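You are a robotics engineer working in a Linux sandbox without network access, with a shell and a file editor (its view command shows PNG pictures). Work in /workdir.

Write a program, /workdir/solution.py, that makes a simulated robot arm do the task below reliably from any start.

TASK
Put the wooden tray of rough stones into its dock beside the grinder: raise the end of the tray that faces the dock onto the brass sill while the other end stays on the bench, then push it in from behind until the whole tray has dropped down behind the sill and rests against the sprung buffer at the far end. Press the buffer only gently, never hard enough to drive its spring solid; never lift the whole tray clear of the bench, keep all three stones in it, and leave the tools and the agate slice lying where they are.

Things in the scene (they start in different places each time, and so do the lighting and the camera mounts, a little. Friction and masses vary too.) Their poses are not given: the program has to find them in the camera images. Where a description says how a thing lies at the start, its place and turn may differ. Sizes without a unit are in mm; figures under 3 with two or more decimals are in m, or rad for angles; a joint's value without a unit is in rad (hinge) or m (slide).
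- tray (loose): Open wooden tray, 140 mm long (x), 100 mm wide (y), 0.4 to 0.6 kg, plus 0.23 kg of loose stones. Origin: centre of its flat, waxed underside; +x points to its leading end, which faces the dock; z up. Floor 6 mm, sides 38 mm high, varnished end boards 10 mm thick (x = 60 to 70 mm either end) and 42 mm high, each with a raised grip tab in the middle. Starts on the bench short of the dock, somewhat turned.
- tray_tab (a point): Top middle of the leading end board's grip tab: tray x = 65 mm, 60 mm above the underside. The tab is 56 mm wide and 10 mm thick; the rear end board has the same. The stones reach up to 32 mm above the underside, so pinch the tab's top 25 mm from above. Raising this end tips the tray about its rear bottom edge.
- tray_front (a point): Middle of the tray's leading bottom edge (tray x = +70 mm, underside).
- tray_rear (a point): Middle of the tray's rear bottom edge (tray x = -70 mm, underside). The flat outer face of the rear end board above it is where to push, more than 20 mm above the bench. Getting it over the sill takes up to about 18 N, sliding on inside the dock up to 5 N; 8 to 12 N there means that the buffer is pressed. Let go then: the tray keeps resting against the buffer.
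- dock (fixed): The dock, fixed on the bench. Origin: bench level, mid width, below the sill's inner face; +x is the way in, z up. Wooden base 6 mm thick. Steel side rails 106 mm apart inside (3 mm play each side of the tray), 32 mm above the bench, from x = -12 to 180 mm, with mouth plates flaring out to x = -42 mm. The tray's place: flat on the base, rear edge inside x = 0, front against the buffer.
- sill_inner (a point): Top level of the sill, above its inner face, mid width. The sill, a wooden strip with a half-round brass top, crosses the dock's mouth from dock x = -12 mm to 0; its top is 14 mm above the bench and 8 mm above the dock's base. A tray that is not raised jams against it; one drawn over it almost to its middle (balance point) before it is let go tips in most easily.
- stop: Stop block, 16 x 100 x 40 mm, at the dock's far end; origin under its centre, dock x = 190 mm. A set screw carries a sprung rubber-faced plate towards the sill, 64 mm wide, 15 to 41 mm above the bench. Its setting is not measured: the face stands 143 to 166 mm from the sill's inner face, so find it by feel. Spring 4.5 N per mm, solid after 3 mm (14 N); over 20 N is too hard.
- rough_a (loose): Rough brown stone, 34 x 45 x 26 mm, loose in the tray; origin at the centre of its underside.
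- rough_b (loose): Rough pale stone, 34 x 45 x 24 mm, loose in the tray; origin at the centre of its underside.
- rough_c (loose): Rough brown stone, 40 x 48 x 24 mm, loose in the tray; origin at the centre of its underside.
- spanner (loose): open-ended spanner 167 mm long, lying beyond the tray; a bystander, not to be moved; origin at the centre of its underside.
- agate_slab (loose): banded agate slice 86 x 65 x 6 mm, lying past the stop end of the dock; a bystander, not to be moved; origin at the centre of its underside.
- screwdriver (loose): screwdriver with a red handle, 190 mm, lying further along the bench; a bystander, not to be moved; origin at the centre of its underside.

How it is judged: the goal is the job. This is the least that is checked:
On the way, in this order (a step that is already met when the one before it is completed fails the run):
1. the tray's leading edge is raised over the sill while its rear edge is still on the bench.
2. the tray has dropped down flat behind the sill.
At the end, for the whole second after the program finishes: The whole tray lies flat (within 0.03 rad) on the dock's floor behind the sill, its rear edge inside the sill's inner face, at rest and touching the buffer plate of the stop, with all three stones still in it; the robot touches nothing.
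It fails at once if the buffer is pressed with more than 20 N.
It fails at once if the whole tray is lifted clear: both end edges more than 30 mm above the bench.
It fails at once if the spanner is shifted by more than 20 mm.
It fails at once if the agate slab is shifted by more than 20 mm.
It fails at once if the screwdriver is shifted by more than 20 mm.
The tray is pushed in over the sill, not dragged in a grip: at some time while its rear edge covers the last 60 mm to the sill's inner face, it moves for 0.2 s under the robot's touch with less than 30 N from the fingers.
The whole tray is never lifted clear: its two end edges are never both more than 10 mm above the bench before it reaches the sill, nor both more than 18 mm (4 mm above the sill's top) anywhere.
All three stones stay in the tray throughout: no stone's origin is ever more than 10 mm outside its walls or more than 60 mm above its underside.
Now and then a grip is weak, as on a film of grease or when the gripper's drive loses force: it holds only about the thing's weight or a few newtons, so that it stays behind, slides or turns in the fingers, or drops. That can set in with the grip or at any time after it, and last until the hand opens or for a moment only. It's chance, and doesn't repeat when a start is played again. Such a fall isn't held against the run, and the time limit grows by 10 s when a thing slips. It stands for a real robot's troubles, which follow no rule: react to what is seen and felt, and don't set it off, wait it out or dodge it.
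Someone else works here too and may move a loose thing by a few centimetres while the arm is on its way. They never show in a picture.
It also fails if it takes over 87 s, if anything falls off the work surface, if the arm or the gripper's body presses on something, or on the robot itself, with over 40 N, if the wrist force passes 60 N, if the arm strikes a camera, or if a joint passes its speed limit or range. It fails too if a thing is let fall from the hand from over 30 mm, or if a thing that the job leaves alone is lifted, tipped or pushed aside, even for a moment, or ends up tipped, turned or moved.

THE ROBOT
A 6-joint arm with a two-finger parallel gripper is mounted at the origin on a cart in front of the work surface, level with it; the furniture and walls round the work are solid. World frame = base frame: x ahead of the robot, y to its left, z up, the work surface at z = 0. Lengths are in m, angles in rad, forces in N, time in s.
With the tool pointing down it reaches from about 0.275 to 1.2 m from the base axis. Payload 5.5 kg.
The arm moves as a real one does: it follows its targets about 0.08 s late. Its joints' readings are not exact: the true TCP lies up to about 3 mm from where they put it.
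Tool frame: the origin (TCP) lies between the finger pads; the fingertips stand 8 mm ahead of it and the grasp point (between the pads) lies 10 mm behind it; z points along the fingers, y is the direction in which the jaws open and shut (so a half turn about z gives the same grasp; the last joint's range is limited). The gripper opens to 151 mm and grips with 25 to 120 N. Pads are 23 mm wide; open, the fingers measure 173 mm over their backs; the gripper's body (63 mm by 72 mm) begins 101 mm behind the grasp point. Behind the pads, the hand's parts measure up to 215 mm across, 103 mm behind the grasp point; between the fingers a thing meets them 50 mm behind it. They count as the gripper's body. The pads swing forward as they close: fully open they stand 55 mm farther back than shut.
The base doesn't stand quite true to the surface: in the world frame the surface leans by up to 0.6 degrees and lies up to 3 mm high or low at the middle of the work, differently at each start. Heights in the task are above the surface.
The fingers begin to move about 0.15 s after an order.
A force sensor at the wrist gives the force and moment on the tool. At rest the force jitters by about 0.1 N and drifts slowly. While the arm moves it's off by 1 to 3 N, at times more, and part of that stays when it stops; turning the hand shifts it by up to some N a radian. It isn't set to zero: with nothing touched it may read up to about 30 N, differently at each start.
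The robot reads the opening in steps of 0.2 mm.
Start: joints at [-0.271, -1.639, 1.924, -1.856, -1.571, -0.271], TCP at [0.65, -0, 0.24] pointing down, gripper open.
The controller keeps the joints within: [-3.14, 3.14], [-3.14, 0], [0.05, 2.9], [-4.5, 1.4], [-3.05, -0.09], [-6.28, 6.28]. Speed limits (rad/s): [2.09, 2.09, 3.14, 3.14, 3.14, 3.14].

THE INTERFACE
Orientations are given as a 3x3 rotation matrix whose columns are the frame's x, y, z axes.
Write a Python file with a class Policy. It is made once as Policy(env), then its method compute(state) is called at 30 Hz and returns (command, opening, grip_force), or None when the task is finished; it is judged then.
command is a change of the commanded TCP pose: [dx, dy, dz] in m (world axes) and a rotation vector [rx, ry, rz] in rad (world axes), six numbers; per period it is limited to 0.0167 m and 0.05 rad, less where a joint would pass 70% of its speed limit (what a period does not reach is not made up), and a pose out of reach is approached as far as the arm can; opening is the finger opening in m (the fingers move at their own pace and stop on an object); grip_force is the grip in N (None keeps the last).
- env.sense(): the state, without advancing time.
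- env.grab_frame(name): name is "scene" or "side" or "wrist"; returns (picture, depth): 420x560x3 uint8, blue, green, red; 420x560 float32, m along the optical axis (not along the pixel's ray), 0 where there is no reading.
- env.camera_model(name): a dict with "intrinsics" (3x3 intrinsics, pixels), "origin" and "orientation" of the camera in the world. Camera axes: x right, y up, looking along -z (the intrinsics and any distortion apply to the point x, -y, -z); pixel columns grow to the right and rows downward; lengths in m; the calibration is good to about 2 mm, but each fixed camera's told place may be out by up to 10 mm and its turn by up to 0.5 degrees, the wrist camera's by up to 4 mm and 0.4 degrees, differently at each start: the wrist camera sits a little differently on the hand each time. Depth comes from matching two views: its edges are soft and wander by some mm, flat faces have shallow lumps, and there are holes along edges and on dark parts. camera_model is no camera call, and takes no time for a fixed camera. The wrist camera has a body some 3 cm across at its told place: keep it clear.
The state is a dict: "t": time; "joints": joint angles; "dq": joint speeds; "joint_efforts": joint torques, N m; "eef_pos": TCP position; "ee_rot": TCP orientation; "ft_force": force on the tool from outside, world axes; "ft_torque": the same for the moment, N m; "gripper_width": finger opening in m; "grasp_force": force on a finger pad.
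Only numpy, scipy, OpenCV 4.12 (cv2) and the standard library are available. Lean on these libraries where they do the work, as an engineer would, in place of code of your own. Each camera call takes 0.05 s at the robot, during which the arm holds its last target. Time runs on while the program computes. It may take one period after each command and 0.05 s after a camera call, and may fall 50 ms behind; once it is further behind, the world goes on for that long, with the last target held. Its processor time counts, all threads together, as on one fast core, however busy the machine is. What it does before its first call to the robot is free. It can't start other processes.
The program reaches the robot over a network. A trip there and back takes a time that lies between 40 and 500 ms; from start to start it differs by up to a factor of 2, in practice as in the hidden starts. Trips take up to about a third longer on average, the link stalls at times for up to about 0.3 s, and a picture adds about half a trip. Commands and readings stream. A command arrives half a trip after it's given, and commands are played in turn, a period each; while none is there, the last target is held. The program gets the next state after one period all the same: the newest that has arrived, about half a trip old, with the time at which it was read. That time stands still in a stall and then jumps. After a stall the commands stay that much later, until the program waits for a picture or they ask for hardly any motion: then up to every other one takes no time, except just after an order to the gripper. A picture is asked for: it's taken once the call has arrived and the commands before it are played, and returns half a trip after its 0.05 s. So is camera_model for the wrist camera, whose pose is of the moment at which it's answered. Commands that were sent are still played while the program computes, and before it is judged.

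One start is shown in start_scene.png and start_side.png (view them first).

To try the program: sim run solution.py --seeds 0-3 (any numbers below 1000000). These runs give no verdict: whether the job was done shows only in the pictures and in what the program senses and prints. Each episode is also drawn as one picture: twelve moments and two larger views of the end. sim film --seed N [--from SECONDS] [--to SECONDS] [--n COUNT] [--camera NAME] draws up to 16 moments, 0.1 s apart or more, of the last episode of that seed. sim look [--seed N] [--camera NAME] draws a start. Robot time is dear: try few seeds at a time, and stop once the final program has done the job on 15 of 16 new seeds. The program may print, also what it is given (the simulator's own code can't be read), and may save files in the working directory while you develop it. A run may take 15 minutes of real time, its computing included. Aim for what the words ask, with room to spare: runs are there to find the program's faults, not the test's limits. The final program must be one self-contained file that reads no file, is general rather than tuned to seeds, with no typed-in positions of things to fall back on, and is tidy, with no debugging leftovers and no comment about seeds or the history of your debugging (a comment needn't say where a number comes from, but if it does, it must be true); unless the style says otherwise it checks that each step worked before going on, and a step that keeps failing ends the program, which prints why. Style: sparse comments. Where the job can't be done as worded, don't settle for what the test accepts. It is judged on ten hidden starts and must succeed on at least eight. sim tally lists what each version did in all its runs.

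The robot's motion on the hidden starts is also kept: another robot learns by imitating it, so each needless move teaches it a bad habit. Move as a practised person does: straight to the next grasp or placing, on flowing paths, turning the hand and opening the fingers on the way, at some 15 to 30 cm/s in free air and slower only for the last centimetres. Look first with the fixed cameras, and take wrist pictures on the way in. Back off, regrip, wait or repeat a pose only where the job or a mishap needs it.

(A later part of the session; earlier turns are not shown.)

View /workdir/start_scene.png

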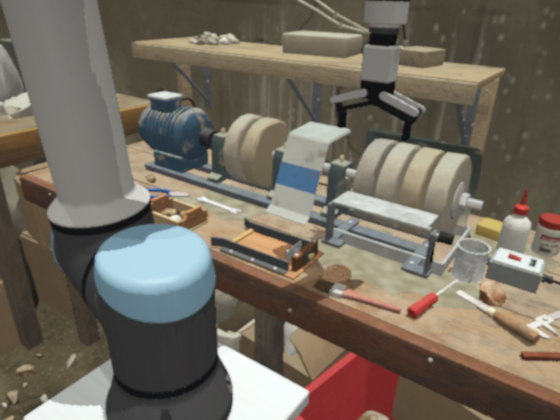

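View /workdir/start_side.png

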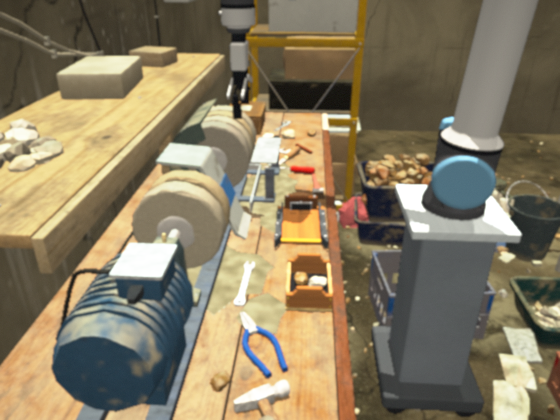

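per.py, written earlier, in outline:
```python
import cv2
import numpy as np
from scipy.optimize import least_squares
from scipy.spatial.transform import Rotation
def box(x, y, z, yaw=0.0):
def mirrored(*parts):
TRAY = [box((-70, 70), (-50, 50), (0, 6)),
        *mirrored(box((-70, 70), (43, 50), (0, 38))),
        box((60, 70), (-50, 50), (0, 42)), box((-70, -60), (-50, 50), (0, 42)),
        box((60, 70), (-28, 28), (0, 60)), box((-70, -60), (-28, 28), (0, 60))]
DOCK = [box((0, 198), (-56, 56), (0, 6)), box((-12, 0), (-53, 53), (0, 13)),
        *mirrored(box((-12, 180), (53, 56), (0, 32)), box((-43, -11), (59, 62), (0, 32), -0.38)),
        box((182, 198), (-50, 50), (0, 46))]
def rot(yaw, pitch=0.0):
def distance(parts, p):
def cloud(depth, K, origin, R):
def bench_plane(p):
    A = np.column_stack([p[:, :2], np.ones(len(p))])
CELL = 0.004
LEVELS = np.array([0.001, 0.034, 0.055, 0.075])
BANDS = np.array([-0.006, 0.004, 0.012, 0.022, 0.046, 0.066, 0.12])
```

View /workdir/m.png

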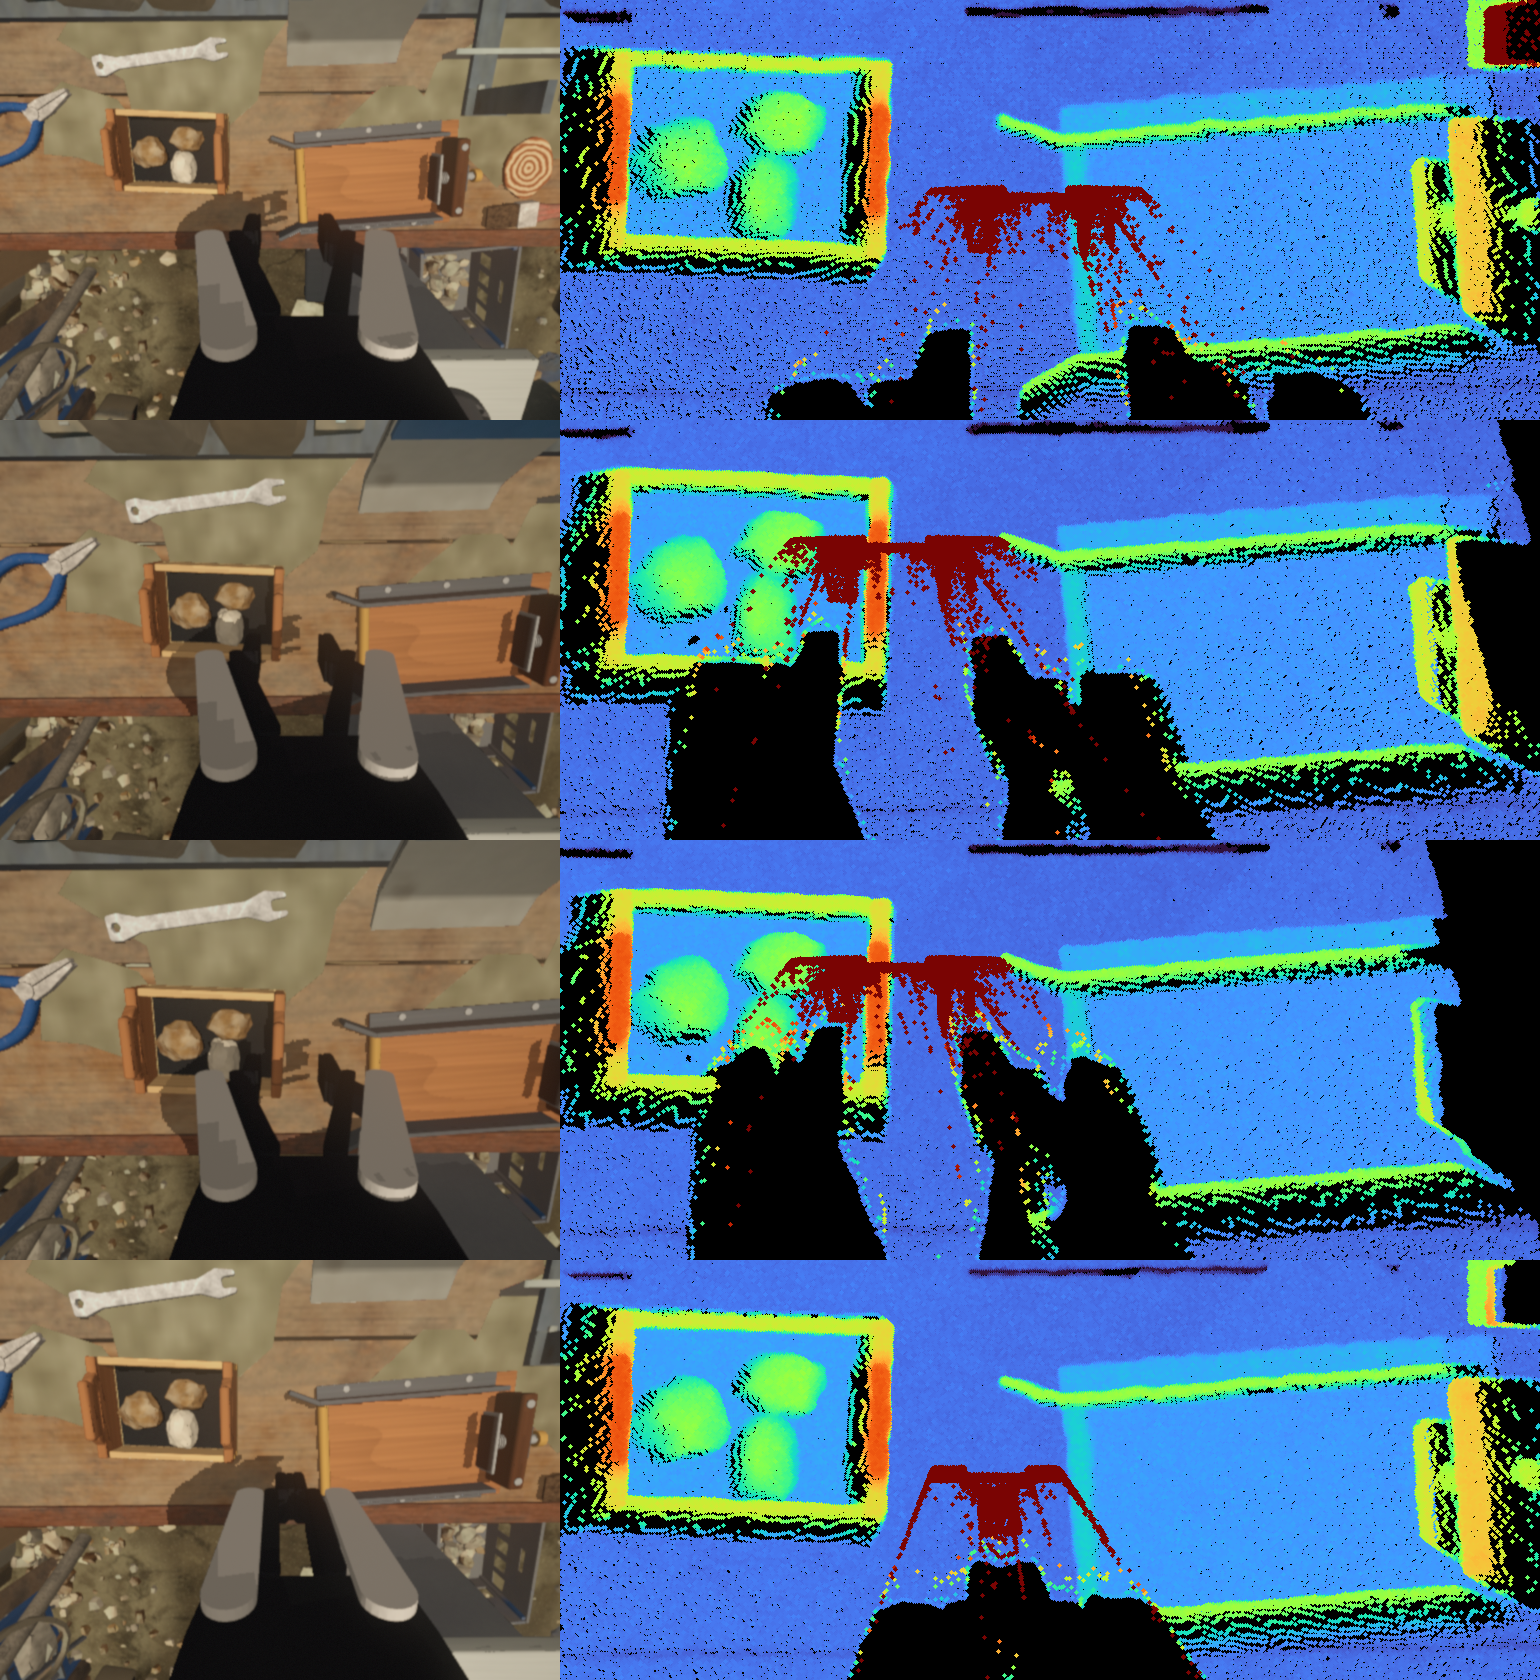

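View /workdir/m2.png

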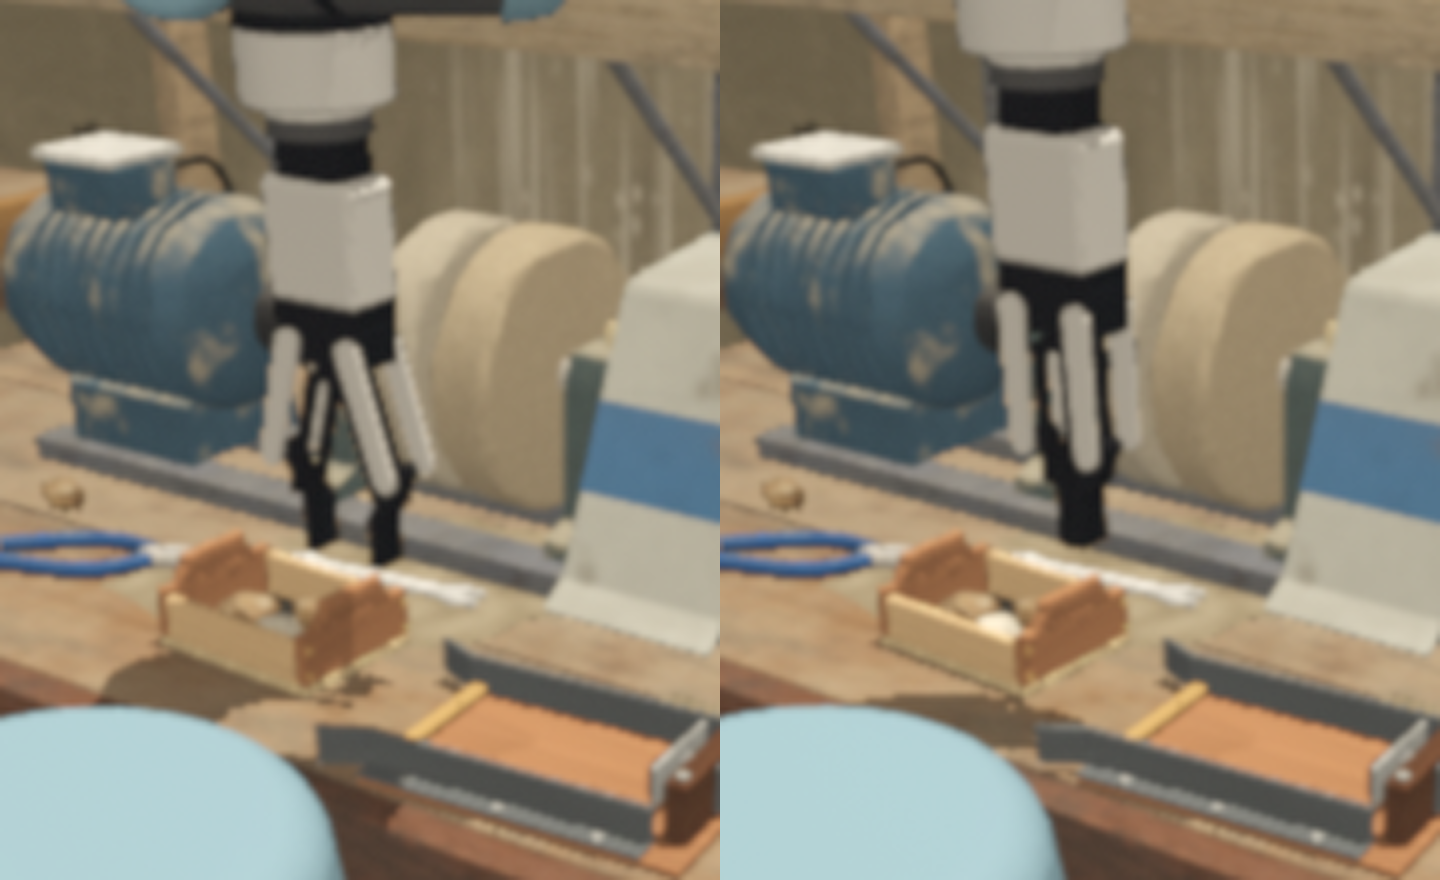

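```bash
cd /workdir; cat > t3.py <<'E'
from per import *
import pickle,time
np.set_printoptions(precision=4,suppress=True,linewidth=150)
o=pickle.load(open('d/ex.pkl','rb'))
def loc(p,x): return (p-[x[0],x[1],0])@rot(x[2])
def fit(parts,p,x,zmin):
    p=p[(p[:,2]>zmin)&(p[:,2]<.07)]
    for g in (.012,.004):
        q=p[distance(parts,loc(p,x))<g][::2]
        x=least_squares(lambda x:distance(parts,loc(q,x)),x,loss='cauchy',f_scale=.001,x_scale=[1,1,15]).x
    return x
def plot(a,b,xr,yr,s=5000):
    im=np.full((int((yr[1]-yr[0])*s),int((xr[1]-xr[0])*s),3),255,np.uint8)
    for g in np.arange(-.3,.3,.01):
        c=(0,0,255) if abs(g)<1e-6 else (210,210,210)
        cv2.line(im,(int((g-xr[0])*s),0),(int((g-xr[0])*s),9999),c);cv2.line(im,(0,int((yr[1]-g)*s)),(9999,int((yr[1]-g)*s)),c)
    for x,y in zip(a,b): cv2.circle(im,(int((x-xr[0])*s),int((yr[1]-y)*s)),1,(0,0,0),-1)
    return cv2.copyMakeBorder(im,0,8,0,1500-im.shape[1],cv2.BORDER_CONSTANT)
for d in o:
    c=d['wrist'][2];P=cloud(d['wrist'][1],c['intrinsics'],c['origin'],c['orientation'])
    p=P[(P[:,0]>.38)&(P[:,0]<.62)]
    pl=bench_plane(p);p[:,2]-=p[:,:2]@pl[:2]+pl[2]
    t=fit(TRAY,p,[.51,.418,-1.6],.033);k=fit(DOCK,p,[.46,.25,-1.5],.009)
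    print(pl,pl@[.5,.3,1],t,k)
T=loc(p,t);K=loc(p,k);ims=[]
m=abs(T[:,0])<.05;ims.append(plot(T[m,1],T[m,2],(-.1,.1),(-.005,.065)))
m=abs(T[:,1])<.02;ims.append(plot(T[m,0],T[m,2],(-.1,.1),(-.005,.065)))
m=(K[:,0]>.01)&(K[:,0]<.13);ims.append(plot(K[m,1],K[m,2],(-.1,.1),(-.005,.045)))
m=abs(K[:,1])<.025;ims.append(plot(K[m,0],K[m,2],(-.05,.25),(-.005,.055)))
m=(K[:,2]>.027)&(K[:,2]<.06);ims.append(plot(K[m,1],K[m,0],(-.1,.1),(-.05,.02)))
cv2.imwrite('m.png',np.vstack(ims))
ims=[]
for d in o[2:]:
    c=d['wrist'][2];P=cloud(d['wrist'][1],c['intrinsics'],c['origin'],c['orientation'])
    G=(P-d['st']['eef_pos']);G=G[(abs(G[:,0])<.04)&(G[:,2]>-.02)]
    ims.append(plot(G[:,1],G[:,2],(-.08,.08),(-.02,.13))[:,:810])
cv2.imwrite('m2.png',np.hstack(ims))
E
python3 t3.py
```

View /workdir/m.png

View /workdir/m2.png

```text
[-0.0028  0.002   0.0027] 0.0019131716828935975 [ 0.5067  0.4177 -1.6083] [ 0.462   0.2526 -1.4984]
[-0.0024  0.0028  0.0019] 0.0015874893528957392 [ 0.5074  0.4177 -1.6043] [ 0.4634  0.2525 -1.4903]
[-0.0028  0.0028  0.0021] 0.0015268482759625021 [ 0.5071  0.417  -1.6021] [ 0.4631  0.2526 -1.4891]
[-0.0031  0.0024  0.0028] 0.0020099615543672537 [ 0.5062  0.4168 -1.6068] [ 0.4615  0.2518 -1.4978]
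```

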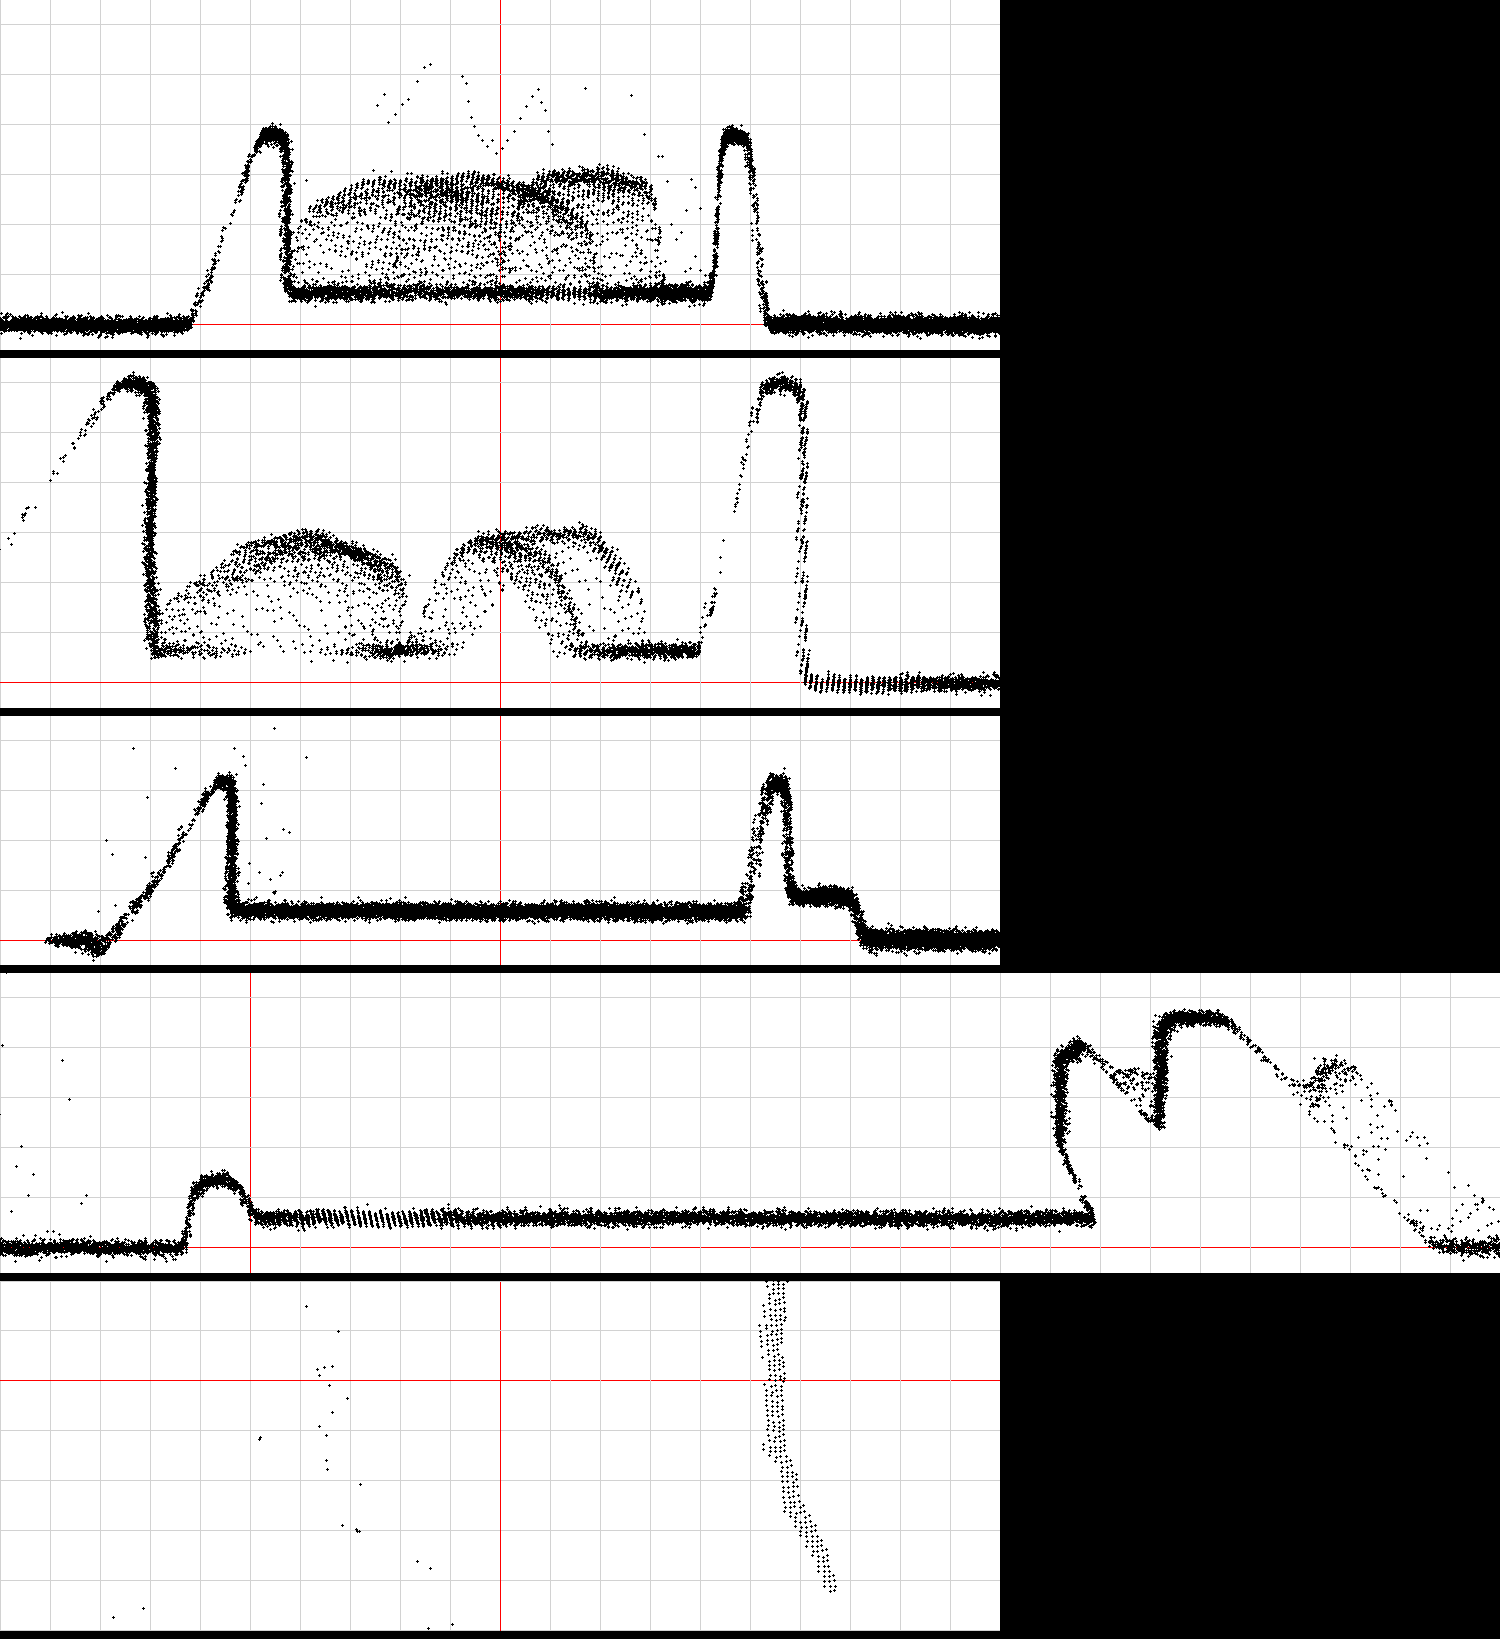

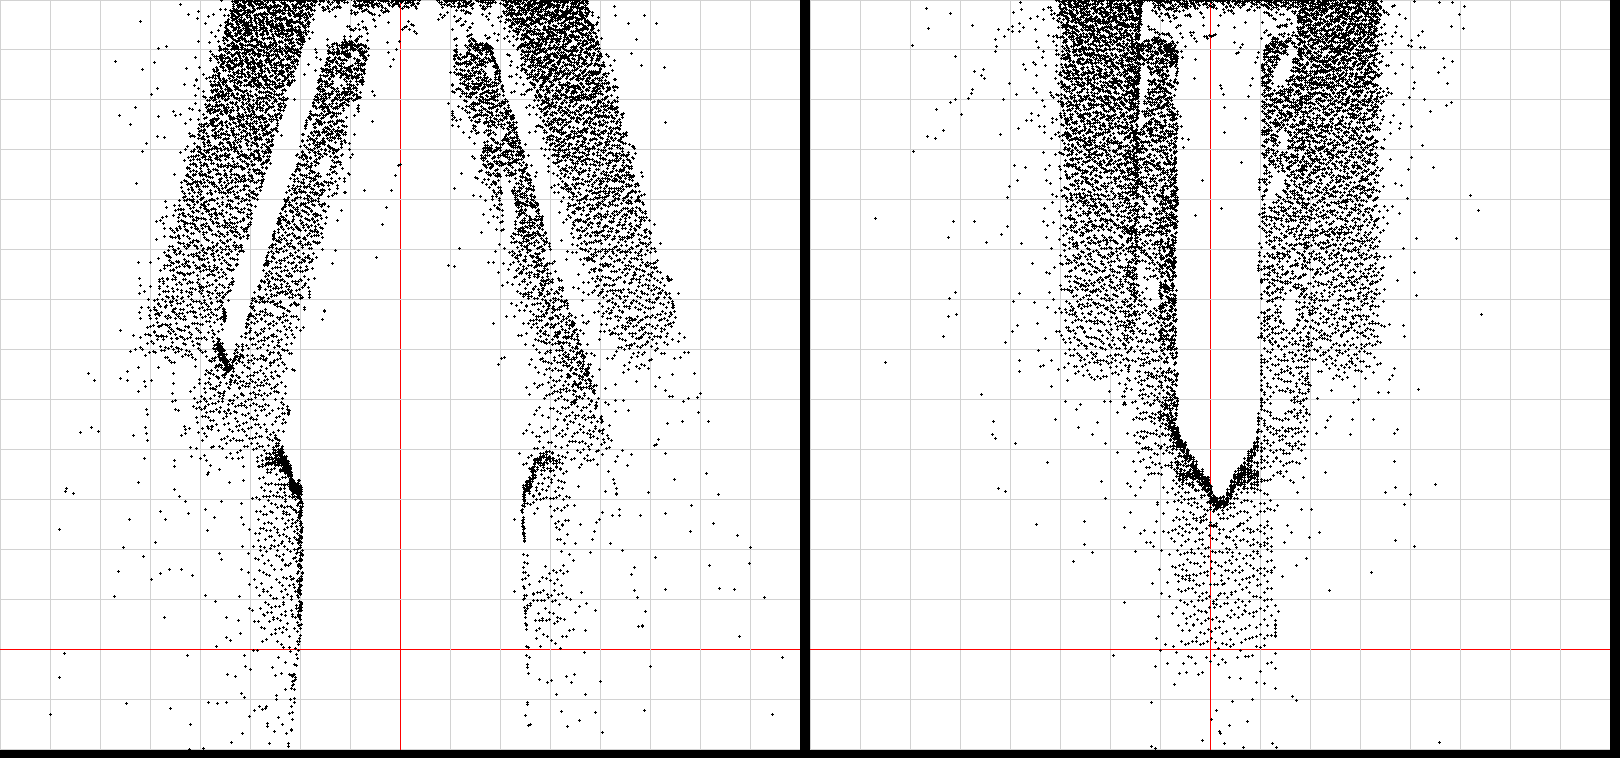

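```bash
cd /workdir; cat > solution.py <<'E'
"""Dock the tray: pinch its leading tab, draw it onto the sill, then push it home from behind."""
from collections import namedtuple

import cv2
import numpy as np
from numpy.lib.stride_tricks import sliding_window_view
from scipy.interpolate import BSpline
from scipy.ndimage import gaussian_filter1d
from scipy.spatial import cKDTree
from scipy.spatial.transform import Rotation, Slerp

inv = np.linalg.inv
DT = 1 / 30
CELL = 0.004

LENGTH = 0.140
TAB_X = 0.065
SILL_X, SILL_TOP, DOCK_FLOOR = -0.006, 0.014, 0.006
BUFFER_NEAR, BUFFER_FAR = 0.143, 0.166
SPRING = 4500.0

GRIP, SOFT_GRIP = 30.0, 25.0
OPEN = 0.036
PINCH_Z, HOVER_Z = 0.046, 0.115
LINED_UP_X, DRAWN_X = -0.045, 0.054  # leading edge, dock frame
PUSH_LEAN = np.radians(20)
FINGERTIP = np.array([0.011, 0.0, -0.008])  # pushing corner of the shut fingers, from the TCP
PRESSED = 8.0
TRIES = 4

View = namedtuple("View", "points eye")


class Failure(Exception):
    pass


# Geometry

def frame(position=(0, 0, 0), yaw=0.0, pitch=0.0):
    """A pose as a 4x4 matrix; positive pitch raises the +x end."""
    pose = np.eye(4)
    pose[:3, :3] = Rotation.from_euler("ZY", [yaw, -pitch]).as_matrix()
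    pose[:3, 3] = position
    return pose


def compose(rotation, position):
    pose = frame(position)
    pose[:3, :3] = rotation
    return pose


def apply(pose, points):
    return np.asarray(points) @ pose[:3, :3].T + pose[:3, 3]


def yaw_of(pose):
    return np.arctan2(pose[1, 0], pose[0, 0])


def pitch_of(pose):
    return np.arcsin(pose[2, 0])


def front_of(tray):
    return apply(tray, [LENGTH / 2, 0, 0])


def rear_of(tray):
    return apply(tray, [-LENGTH / 2, 0, 0])


def tipped(x, y, yaw, pitch):
    """The tray with its leading edge above (x, y) and its rear edge on the bench."""
    return frame((x, y, LENGTH * np.sin(pitch)), yaw, pitch) @ frame((-LENGTH / 2, 0, 0))


def resting_pitch(front_x):
    if front_x < SILL_X - 0.003:
        return 0.0
    return np.arctan2(SILL_TOP, LENGTH - 0.002 + SILL_X - front_x)


def ease(u):
    u = np.clip(u, 0, 1)
    return u * u * (3 - 2 * u)


def curve(controls, count=100):
    degree = min(2, len(controls) - 1)
    knots = np.r_[[0] * degree, np.linspace(0, 1, len(controls) - degree + 1), [1] * degree]
    return BSpline(knots, np.array(controls), degree)(np.linspace(0, 1, count))


# Perception

class Shape:
    """A union of boxes, each (x range, y range, top, yaw) in mm, sampled on its surface."""

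    def __init__(self, boxes, outline):
        solids = []
        for x, y, top, yaw in boxes:
            centre = np.array([np.mean(x), np.mean(y), top / 2]) / 1000
            half = np.array([np.ptp(x), np.ptp(y), top]) / 2000
            solids.append((frame(centre, yaw), half))
        points, normals = [], []
        for pose, half in solids:
            for axis, sign in ((0, 1), (0, -1), (1, 1), (1, -1), (2, 1)):
                ticks = [np.linspace(0.0008 - h, h - 0.0008, int(h / 0.001) + 1) for h in half]
                ticks[axis] = [sign * half[axis]]
                face = np.stack(np.meshgrid(*ticks), -1).reshape(-1, 3)
                points.append(apply(pose, face))
                normals.append(np.tile(sign * pose[:3, axis], (len(face), 1)))
        points, normals = np.vstack(points), np.vstack(normals)
        exposed = np.ones(len(points), bool)
        for pose, half in solids:
            exposed &= np.any(np.abs(apply(inv(pose), points + 0.0005 * normals)) > half, axis=1)
        self.points, self.normals = points[exposed], normals[exposed]
        self.outline = np.vstack([
            np.linspace(a, b, int(np.linalg.norm(np.subtract(a, b)) / 8) + 1) for a, b in outline
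        ]) / 1000

    def search(self, points, guesses, reach):
        """Slide each guessed pose up to `reach` over a height map; returns the best (score, pose)."""
        outlines = np.array([apply(guess, self.outline) for guess in guesses])
        steps = np.ceil(np.broadcast_to(reach, 2) / CELL).astype(int)
        corner = outlines[..., :2].min((0, 1)) - steps * CELL
        cells = np.rint((outlines[..., :2] - corner) / CELL).astype(int) - steps
        size = cells.max((0, 1)) + 2 * steps + 1
        where = np.rint((points[:, :2] - corner) / CELL).astype(int)
        inside = np.all((where >= 0) & (where < size), axis=1)
        height = np.full(size, -1, np.float32)
        np.maximum.at(height, tuple(where[inside].T), points[inside, 2].astype(np.float32))
        height = np.where(height > -1, height, cv2.dilate(height, np.ones((3, 3))))
        levels = np.rint(np.maximum(outlines[..., 2], 0) / 0.002).astype(int)
        z = 0.002 * np.arange(levels.max() + 1, dtype=np.float32)[:, None, None]
        match = np.where(height > -1, np.exp(-((height - z) / 0.008) ** 2), np.float32(0.3))
        windows = sliding_window_view(match, 2 * steps + 1, axis=(1, 2))
        best = (0.0, guesses[0])
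        for guess, level, cell in zip(guesses, levels, cells):
            score = windows[level, cell[:, 0], cell[:, 1]].mean(0)
            peak = np.unravel_index(score.argmax(), score.shape)
            if score[peak] > best[0]:
                best = (score[peak], frame((*((peak - steps) * CELL), 0)) @ guess)
        return best

    def refine(self, view, pose, free, above):
        """Point-to-plane ICP on the faces turned to the camera; `free` indexes (x y z rx ry rz)."""
        facing = np.sum((apply(inv(pose), view.eye) - self.points) * self.normals, axis=1) > 0
        keep = facing & (self.points[:, 2] > above - 0.004)
        model, normals = self.points[keep], self.normals[keep]
        tree = cKDTree(model)
        local = apply(inv(pose), view.points)
        near = np.all((local > model.min(0) - 0.01) & (local < model.max(0) + 0.01), axis=1)
        data = view.points[near & (local[:, 2] > above)]
        data = data[::len(data) // 2500 + 1]
        for gate in (0.008, 0.008, 0.006, 0.004, 0.003, 0.003, 0.003, 0.003):
            local = apply(inv(pose), data)
            gap, index = tree.query(local, distance_upper_bound=gate)
            p, index = local[gap < gate], index[gap < gate]
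            if len(p) < 100:
                raise Failure("too few depth readings to fit a pose")
            n = normals[index]
            error = np.sum((p - model[index]) * n, axis=1)
            weight = 1 / np.hypot(1, 3 * error / gate)
            jacobian = np.hstack([n, np.cross(p, n)])[:, free]
            step = np.zeros(6)
            step[free] = np.linalg.lstsq(jacobian * weight[:, None], error * weight, rcond=1e-3)[0]
            pose = pose @ compose(Rotation.from_rotvec(step[3:]).as_matrix(), step[:3])
        return pose


def tray_shape():
    boxes, outline = [], []
    for s in (1, -1):
        boxes += [((-60, 60), (43 * s, 50 * s), 38, 0),
                  ((60 * s, 70 * s), (-50, 50), 42, 0),
                  ((60 * s, 70 * s), (-28, 28), 60, 0)]
        outline += [((-56, 46 * s, 38), (56, 46 * s, 38)),
                    ((64 * s, -24, 60), (64 * s, 24, 60)),
                    ((66 * s, -24, 60), (66 * s, 24, 60)),
                    ((65 * s, 38, 42), (65 * s, 46, 42)),
                    ((65 * s, -38, 42), (65 * s, -46, 42))]
    return Shape(boxes, outline)


def dock_shape():
    boxes = [((0, 198), (-71, 71), 6, 0), ((-12, 0), (-53, 53), 13, 0), ((182, 198), (-50, 50), 46, 0)]
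    outline = [((-6, -44, 14), (-6, 44, 14)), ((-24, -40, 0), (-24, 40, 0)), ((189, -40, 46), (189, 40, 46))]
    for s in (1, -1):
        boxes += [((-12, 180), (53 * s, 56 * s), 32, 0),
                  ((-12, 180), (56 * s, 71 * s), 9, 0),
                  ((-43, -11), (59 * s, 62 * s), 32, -0.38 * s)]
        outline += [((-12, 54 * s, 32), (172, 54 * s, 32)),
                    ((-40, 66 * s, 32), (-16, 56 * s, 32)),
                    ((10, 30 * s, 6), (130, 30 * s, 6))]
    return Shape(boxes, outline)


def depth_points(depth, intrinsics, max_step):
    """Camera-frame points, without the smear along depth edges."""
    smooth = cv2.morphologyEx(depth, cv2.MORPH_GRADIENT, np.ones((3, 3))) < max_step
    v, u = np.nonzero((depth > 0) & smooth)
    rays = np.column_stack([(u - intrinsics[0, 2]) / intrinsics[0, 0],
                            (intrinsics[1, 2] - v) / intrinsics[1, 1], -np.ones(len(u))])
    return rays * depth[v, u, None]


def bench_frame(points):
    """A frame near the world's whose z = 0 is the bench top."""
    points = points[np.abs(points[:, 2]) < 0.025][::7]
    if len(points) < 200:
        raise Failure("the bench is not in view")
    terms = np.column_stack([points[:, :2], np.ones(len(points))])
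    plane = np.array([0, 0, np.median(points[:, 2])])
    for tolerance in (0.01, 0.005, 0.003, 0.002, 0.0015, 0.0015):
        on = np.abs(terms @ plane - points[:, 2]) < tolerance
        plane = np.linalg.lstsq(terms[on], points[on, 2], rcond=None)[0]
    return compose(Rotation.from_rotvec([plane[1], -plane[0], 0]).as_matrix(), [0, 0, plane[2]])


def seen_from(pose, view):
    points = apply(inv(pose), view.points)
    return View(points[(points[:, 2] > -0.01) & (points[:, 2] < 0.1)], apply(inv(pose), view.eye))


def turned(pose, degrees, step):
    return [pose @ frame(yaw=a) for a in np.radians(np.arange(-degrees, degrees + 1, step))]


def buffer_face(view):
    """A low estimate of the plate's dock x; it only says where to start feeling for it."""
    x, y, z = view.points.T
    face = x[(np.abs(y) < 0.028) & (z > 0.02) & (z < 0.042) & (x > BUFFER_NEAR - 0.008) & (x < BUFFER_FAR + 0.006)]
    if len(face) < 60:
        return BUFFER_NEAR
    return np.clip(np.percentile(face, 15), BUFFER_NEAR, BUFFER_FAR)


class Policy:
    """self.dock and self.target (the commanded TCP) are world poses; self.tray is in the dock frame."""

    def __init__(self, env):
        self.env = env
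        self.tray_shape, self.dock_shape = tray_shape(), dock_shape()
        self.state = env.sense()
        self.target = self.hand()
        self.opening, self.grip = OPEN, GRIP
        self.buffer_x = BUFFER_NEAR
        self.script = self.run()

    def compute(self, state):
        self.state = state
        try:
            goal = next(self.script)
        except StopIteration:
            return None
        except Failure as reason:
            print(f"stopped: {reason}")
            return None
        shift = goal[:3, 3] - self.target[:3, 3]
        turn = Rotation.from_matrix(goal[:3, :3] @ self.target[:3, :3].T).as_rotvec()
        self.target = goal
        return np.r_[shift, turn], self.opening, self.grip

    def report(self, text):
        print(f"{self.state['t']:.1f} s: {text}")

    # Motion

    def hand(self):
        return compose(self.state["ee_rot"], self.state["eef_pos"])

    def hold(self, seconds):
        for _ in range(round(seconds / DT)):
            yield self.target

    def follow(self, poses, speed, guard=None, accel=0.6):
        """Run smoothly through world poses. Returns what `guard` objects to, or None on arrival."""
        poses = np.array(poses)
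        turns = Rotation.from_matrix(poses[:, :3, :3])
        steps = np.hypot(np.linalg.norm(np.diff(poses[:, :3, 3], axis=0), axis=1),
                         0.15 * (turns[1:] * turns[:-1].inv()).magnitude())
        s = np.r_[0, np.cumsum(steps + 1e-9)]
        cap = np.full(len(s), speed, float)
        cap[[0, -1]] = 0
        v = np.sqrt(np.min(cap ** 2 + 2 * accel * np.abs(s[:, None] - s), axis=1))
        t = np.r_[0, np.cumsum(2 * np.diff(s) / (v[1:] + v[:-1]))]
        progress = np.interp(np.arange(-DT, t[-1] + 3 * DT, DT), t, s)
        progress = np.clip(gaussian_filter1d(progress, 1.2, mode="nearest"), 0, s[-1])
        progress[-1] = s[-1]
        positions = np.column_stack([np.interp(progress, s, poses[:, k, 3]) for k in range(3)])
        for rotation, position in zip(Slerp(s, turns)(progress).as_matrix(), positions):
            if guard and (trouble := guard()):
                return trouble
            yield compose(rotation, position)
        return None

    def move(self, via, goal, speed, guard=None, turn=(0.0, 0.9)):
        """Sweep past the world points `via` to the pose `goal`, turning during the `turn` share of the way."""
        points = curve([self.target[:3, 3], *via, goal[:3, 3]])
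        share = ease((np.linspace(0, 1, len(points)) - turn[0]) / (turn[1] - turn[0]))
        rotations = Slerp([0, 1], Rotation.from_matrix([self.target[:3, :3], goal[:3, :3]]))(share)
        return (yield from self.follow(list(map(compose, rotations.as_matrix(), points)), speed, guard))

    def force_guard(self, limit):
        zero = self.state["ft_force"].copy()
        return lambda: np.linalg.norm(self.state["ft_force"] - zero) > limit and "the hand met resistance"

    def at_tab(self, height):
        return self.dock @ self.tray @ frame((TAB_X, 0, height)) @ self.upright

    def fingertip_at(self, x, y, z):
        return self.dock @ frame((x, y, z), pitch=PUSH_LEAN) @ frame(-FINGERTIP) @ self.upright

    def fingertip_x(self, hand):
        return apply(inv(self.dock) @ hand @ inv(self.upright), FINGERTIP)[0]

    # Looking

    def survey(self):
        clouds = []
        for name in ("scene", "side"):
            camera = self.env.camera_model(name)
            points = depth_points(self.env.grab_frame(name)[1], camera["intrinsics"], np.inf)
            points = apply(compose(camera["orientation"], camera["origin"]), points)
            points = points[(points[:, 0] > 0.275) & (np.hypot(points[:, 0], points[:, 1]) < 0.9)]
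            points = apply(inv(bench_frame(points)), points)
            clouds.append(points[(points[:, 2] > -0.01) & (points[:, 2] < 0.12)])
        points = np.vstack(clouds)
        low, high = points[:, :2].min(0), points[:, :2].max(0)
        middle = frame((*(low + high) / 2, 0))
        tray_score, tray = self.tray_shape.search(points, turned(middle, 90, 7), (high - low) / 2)
        # The tray's ends look alike: the leading one has the dock ahead of it.
        ends = [tray, tray @ frame(yaw=np.pi)]
        docks = [self.dock_shape.search(points, turned(end @ frame((0.18, 0, 0)), 36, 4), 0.12) for end in ends]
        lead = int(docks[1][0] > docks[0][0])
        dock_score, self.dock = docks[lead]
        self.tray = inv(self.dock) @ ends[lead]
        side = np.sign(self.dock[:3, 0] @ self.target[:3, 1])
        self.upright = compose([[0, side, 0], [side, 0, 0], [0, 0, -1]], (0, 0, 0))
        self.report(f"survey matches: tray {tray_score:.2f}, dock {dock_score:.2f}")
        return min(tray_score, dock_score) > 0.45

    def wrist_view(self):
        depth = self.env.grab_frame("wrist")[1]
        self.state = self.env.sense()
        points = apply(self.mount, depth_points(depth, self.intrinsics, 0.02))
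        x, y, z = np.abs(points[:, 0]), np.abs(points[:, 1]), points[:, 2]
        fingers = (x < 0.019) & (y < self.state["gripper_width"] / 2 + 0.018) & (z < 0.012)
        links = (x < 0.04) & (z < -0.03)
        points = points[~fingers & ~links & (np.hypot(x, y) < 0.32)]
        return View(apply(self.hand(), points), apply(self.hand(), self.mount[:3, 3]))

    def find_dock(self, view):
        bench = bench_frame(view.points)
        view = seen_from(bench, view)
        guess = frame((*self.dock[:2, 3], 0), yaw_of(self.dock))
        score, pose = self.dock_shape.search(view.points, turned(guess, 10, 2), 0.032)
        if score < 0.5:
            raise Failure("the wrist camera does not find the dock")
        dock = bench @ self.dock_shape.refine(view, pose, [0, 1, 5], 0.011)
        tray = inv(dock) @ self.dock @ self.tray
        self.dock, self.tray = dock, frame((*tray[:2, 3], 0), yaw_of(tray))

    def find_tray(self, view):
        view = seen_from(self.dock, view)
        place, yaw = self.tray[:2, 3], yaw_of(self.tray)
        # Height and pitch: as last known, on the bench, on the sill, tipped in, on the dock's floor.
        stances = [(self.tray[2, 3], pitch_of(self.tray)), (0, 0), (0.008, 0.11), (0.012, 0.17),
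                   (0.012, -0.08), (DOCK_FLOOR, 0)]
        guesses = [g for z, pitch in stances for g in turned(frame((*place, z), yaw, pitch), 24, 4)]
        score, pose = self.tray_shape.search(view.points, guesses, 0.072)
        if score < 0.55:
            raise Failure("the wrist camera does not find the tray")
        self.tray = self.tray_shape.refine(view, pose, list(range(6)), 0.033)
        front = front_of(self.tray) * 1000
        self.report(f"leading edge at {front.round(1)} mm, yaw {np.degrees(yaw_of(self.tray)):.1f}, "
                    f"pitch {np.degrees(pitch_of(self.tray)):.1f} deg (match {score:.2f})")
        return view

    def ready_to_push(self):
        front = front_of(self.tray)
        return front[0] > DRAWN_X - 0.02 and abs(front[1]) < 0.008

    def docked(self):
        rear = rear_of(self.tray)
        return rear[0] > -0.002 and abs(pitch_of(self.tray)) < 0.025 and rear[2] < DOCK_FLOOR + 0.005

    # The job

    def run(self):
        camera = self.env.camera_model("wrist")
        self.intrinsics = camera["intrinsics"]
        self.mount = inv(self.target) @ compose(camera["orientation"], camera["origin"])
        if not any(self.survey() for _ in range(3)):
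            raise Failure("the fixed cameras do not find the tray and the dock")

        hover, start = self.at_tab(HOVER_Z), self.target[:3, 3]
        away_from_grinder = [hover[0, 3], (start[1] + hover[1, 3]) / 2, start[2]]
        yield from self.move([away_from_grinder], hover, 0.28)
        view = self.wrist_view()
        self.find_dock(view)
        self.find_tray(view)

        for _ in range(TRIES):
            trouble = (yield from self.pinch()) or (yield from self.draw())
            yield from self.let_go(trouble)
            if self.ready_to_push():
                break
            self.report(f"gripping again: {trouble or 'the tray is not far enough on the sill'}")
        else:
            raise Failure("the tray could not be drawn onto the sill")

        yield from self.get_behind()
        for _ in range(TRIES):
            trouble = yield from self.push()
            yield from self.withdraw()
            self.find_tray(self.wrist_view())
            if not trouble and self.docked():
                self.report("the tray is docked")
                return
            self.report(f"pushing again: {trouble or 'the tray is not flat behind the sill'}")
            yield from self.move([], self.push_start(), 0.1)
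        raise Failure("the tray could not be pushed home")

    def pinch(self):
        goal = self.at_tab(PINCH_Z)
        offset = apply(inv(goal), self.target[:3, 3])
        if offset[2] > -0.03 and np.hypot(*offset[:2]) > 0.008:
            via = [apply(self.target, [0, 0, -0.045]), apply(goal, [0, 0, -0.055])]
        else:
            via = [apply(goal, [0, 0, 0.8 * offset[2]]), apply(goal, [0, 0, 0.4 * offset[2]])]
        if trouble := (yield from self.move(via, goal, 0.15, self.force_guard(12), turn=(0.0, 0.6))):
            return trouble
        self.opening = 0.0
        yield from self.hold(0.4)
        self.find_tray(self.wrist_view())
        tab = apply(inv(self.target) @ self.dock @ self.tray, [TAB_X, 0, PINCH_Z])
        if not 0.007 < self.state["gripper_width"] < 0.014 or abs(tab[0]) > 0.016 or abs(tab[1]) > 0.009:
            return "the tab is not between the pads"
        # The tab is now centred in the jaws, so what seems to be left is the camera's mounting error.
        correction = frame((0, -tab[1], 0))
        self.mount = correction @ self.mount
        self.dock = self.target @ correction @ inv(self.target) @ self.dock
        self.report(f"pinched; camera offset {tab[1] * 1000:.1f} mm")
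        return None

    def draw(self):
        (x0, y0, _), yaw0, pitch0 = front_of(self.tray), yaw_of(self.tray), pitch_of(self.tray)
        held = inv(self.dock @ tipped(x0, y0, yaw0, pitch0)) @ self.target
        pitch = resting_pitch(DRAWN_X)
        lined_up = LINED_UP_X if x0 < LINED_UP_X or abs(y0) > 0.01 else x0
        path = curve([(x0, y0, yaw0, pitch0),
                      (min(x0 + 0.2 * (lined_up - x0), lined_up), 0.8 * y0, 0.8 * yaw0, pitch),
                      (lined_up - 0.015 * (x0 < LINED_UP_X), 0, 0, pitch),
                      (lined_up + 0.01, 0, 0, pitch),
                      (DRAWN_X, 0, 0, pitch)])
        resistance = self.force_guard(15)

        def guard():
            return "the tab slipped out" if self.state["gripper_width"] < 0.006 else resistance()

        self.tray = tipped(x0, y0, yaw0, pitch0)
        trouble = yield from self.follow([self.dock @ tipped(*p) @ held for p in path], 0.09, guard, 0.4)
        self.tray = inv(self.dock) @ self.target @ inv(held)
        return trouble

    def let_go(self, trouble):
        if trouble:
            self.find_tray(self.wrist_view())
            yield from self.set_down()
        self.opening = OPEN
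        yield from self.hold(0.3)
        self.buffer_x = buffer_face(self.find_tray(self.wrist_view()))

    def set_down(self):
        (x, y, _), yaw, pitch = front_of(self.tray), yaw_of(self.tray), pitch_of(self.tray)
        rest = resting_pitch(x)
        if self.state["gripper_width"] > 0.006 and pitch > rest + 0.02:
            held = inv(self.dock @ self.tray) @ self.target
            lowered = self.dock @ tipped(x, y, yaw, rest + 0.005) @ held
            yield from self.move([], lowered, 0.05, turn=(0.0, 1.0))

    def push_start(self):
        rear = rear_of(self.tray)
        return self.fingertip_at(rear[0] - 0.02, rear[1], rear[2] + 0.027)

    def get_behind(self):
        tray = self.dock @ self.tray
        start = self.push_start()
        rise = apply(self.target, [0, 0, -0.055])
        over = apply(tray, [-0.09, 0, 0.11])

        def shut_when_clear():
            if apply(inv(tray), self.target[:3, 3])[2] > 0.075:
                self.opening, self.grip = 0.0, SOFT_GRIP

        yield from self.move([rise, over], start, 0.22, shut_when_clear, turn=(0.2, 0.85))

    def push(self):
        start, rear = self.target, rear_of(self.tray)
        x0 = self.fingertip_x(start)
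        feel_from = max(self.buffer_x - LENGTH - 0.006, x0 + 0.005)
        free = [self.state["ft_force"]]

        def load():
            if self.fingertip_x(self.hand()) < x0 + 0.004 and np.linalg.norm(self.hand()[:3, 3] - start[:3, 3]) < 0.004:
                free.append(self.state["ft_force"])
            return (np.median(free, axis=0) - self.state["ft_force"]) @ self.dock[:3, 0]

        # The fingertip rises with the rear board as the tray tips over the sill, and sinks with it after.
        xs = np.linspace(x0, feel_from, 100)
        heights = np.interp(xs, [-0.082, -0.055, 0.0], [0.027, 0.042, 0.032])
        heights = gaussian_filter1d(heights, 4, mode="nearest")
        blend = 1 - ease((xs - x0) / 0.03)
        heights += blend * (rear[2] + 0.027 - heights[0])
        path = [self.fingertip_at(*p) for p in zip(xs, rear[1] * blend, heights)]
        speed = np.where(xs < x0 + 0.026, 0.04, 0.07)
        if trouble := (yield from self.follow(path, speed, lambda: load() > 24 and "the tray jams", 0.25)):
            return trouble

        # The target never leads the last reading by more than the spring can take, however late the link is.
        x, pressed, deadline = feel_from, 0, self.state["t"] + 15
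        while pressed < 2:
            reached, force = self.fingertip_x(self.hand()), load()
            if reached > BUFFER_FAR - LENGTH + 0.012 or self.state["t"] > deadline:
                return "no buffer was felt"
            pressed = pressed + 1 if force > PRESSED and reached > feel_from - 0.001 else 0
            lead = min((PRESSED + 3.5 - force) / SPRING, 0.0022)
            x = np.clip(reached + lead, x, x + 0.008 * DT)
            yield self.fingertip_at(x, 0, heights[-1])
        self.report(f"buffer felt at {(reached + LENGTH) * 1000:.1f} mm "
                    f"(seen at {self.buffer_x * 1000:.1f}) with {force:.1f} N")
        return None

    def withdraw(self):
        """Ease off first, so that the spring does not throw the tray back."""
        here, (ahead, _, up) = self.target[:3, 3], self.dock[:3, :3].T
        points = curve([here, here - 0.008 * ahead, here - 0.015 * ahead, here - 0.03 * ahead + 0.05 * up], 200)
        speed = np.where(np.linalg.norm(points - here, axis=1) < 0.003, 0.007, 0.15)
        yield from self.follow([compose(self.target[:3, :3], p) for p in points], speed)
E
cat > t4.py <<'E'
from solution import *
import pickle,glob,time
np.set_printoptions(precision=4,suppress=True,linewidth=150)
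class Env:
    def __init__(s,d): s.d=d
    def sense(s): return s.d['st']
    def grab_frame(s,n): return s.d[n][:2]
    def camera_model(s,n): return s.d[n][2]
for f in sorted(glob.glob('d/r*')):
    e=Env(pickle.load(open(f,'rb')));P=Policy(e);t=time.process_time();P.survey()
    print(P.dock[:3,3],yaw_of(P.dock),front_of(P.tray),yaw_of(P.tray),time.process_time()-t)
    if 'r1' in f:
        c=e.camera_model('wrist');P.intrinsics=c['intrinsics'];P.mount=inv(P.target)@compose(c['orientation'],c['origin'])
        for d in pickle.load(open('d/ex.pkl','rb')):
            e.d=d;t=time.process_time();v=P.wrist_view();P.find_dock(v);t1=time.process_time();w=P.find_tray(v)
            print('  ',P.dock[:3,3],yaw_of(P.dock),buffer_face(w),t1-t,time.process_time()-t1)
E
python3 t4.py;OMP_NUM_THREADS=1 OPENBLAS_NUM_THREADS=1 python3 t4.py
```

```text
0.0 s: survey matches: tray 0.67, dock 0.65
[0.459  0.2815 0.    ] -1.5358897417550101 [-0.0927  0.0607  0.    ] 0.20943951023931956 0.751387456
0.0 s: survey matches: tray 0.64, dock 0.71
[0.46   0.2453 0.    ] -1.5009831567151233 [-0.1024  0.0553  0.    ] -0.06981317007977317 0.665769858
2.0 s: leading edge at [-101.3   51.3   -0.4] mm, yaw -6.9, pitch 0.0 deg (match 0.98)
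   [0.4609 0.2525 0.0019] -1.4920014651921747 0.16187894740910402 0.23883797599999967 0.20004100300000038
3.5 s: leading edge at [-101.5   49.4   -0.4] mm, yaw -6.3, pitch -0.0 deg (match 0.91)
   [0.4626 0.2526 0.0014] -1.5001619327133893 0.16134687366792516 0.4059896460000001 0.19262011799999978
5.3 s: leading edge at [-101.4   49.9   -0.4] mm, yaw -6.2, pitch -0.0 deg (match 0.91)
   [0.4625 0.2519 0.0014] -1.4983311104704968 0.16083486347347378 0.3114399849999998 0.218238178
7.5 s: leading edge at [-101.2   50.4   -0.3] mm, yaw -6.6, pitch 0.0 deg (match 0.98)
   [0.4613 0.2519 0.002 ] -1.4970074023818523 0.16166497657299422 0.2732908199999997 0.19230217299999985
0.0 s: survey matches: tray 0.74, dock 0.60
[0.5204 0.2726 0.    ] -1.64060949687467 [-0.0737 -0.0303  0.    ] -0.1396263401595464 0.739001611
0.0 s: survey matches: tray 0.69, dock 0.58
[0.5187 0.3032 0.    ] -1.5009831567151233 [-0.0712 -0.0151  0.    ] -0.06981317007977317 0.7042397949999994
0.0 s: survey matches: tray 0.67, dock 0.65
[0.459  0.2815 0.    ] -1.5358897417550101 [-0.0927  0.0607  0.    ] 0.20943951023931956 0.3764411459999999
0.0 s: survey matches: tray 0.64, dock 0.71
[0.46   0.2453 0.    ] -1.5009831567151233 [-0.1024  0.0553  0.    ] -0.06981317007977317 0.287083027
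2.0 s: leading edge at [-101.3   51.3   -0.4] mm, yaw -6.9, pitch 0.0 deg (match 0.98)
   [0.4609 0.2525 0.0019] -1.4920014651921747 0.16187894740910402 0.07356981400000007 0.05028312699999993
3.5 s: leading edge at [-101.5   49.4   -0.4] mm, yaw -6.3, pitch -0.0 deg (match 0.91)
   [0.4626 0.2526 0.0014] -1.5001619327133893 0.16134687366792516 0.09292765999999997 0.05619369200000013
5.3 s: leading edge at [-101.4   49.9   -0.4] mm, yaw -6.2, pitch -0.0 deg (match 0.91)
   [0.4625 0.2519 0.0014] -1.4983311104704968 0.16083486347347378 0.08684016299999997 0.060917047
7.5 s: leading edge at [-101.2   50.4   -0.3] mm, yaw -6.6, pitch 0.0 deg (match 0.98)
   [0.4613 0.2519 0.002 ] -1.4970074023818523 0.16166497657299422 0.08639642899999989 0.05948062799999998
0.0 s: survey matches: tray 0.74, dock 0.60
[0.5204 0.2726 0.    ] -1.64060949687467 [-0.0737 -0.0303  0.    ] -0.1396263401595464 0.21862173500000015
0.0 s: survey matches: tray 0.69, dock 0.58
[0.5187 0.3032 0.    ] -1.5009831567151233 [-0.0712 -0.0151  0.    ] -0.06981317007977317 0.30188907899999995
```

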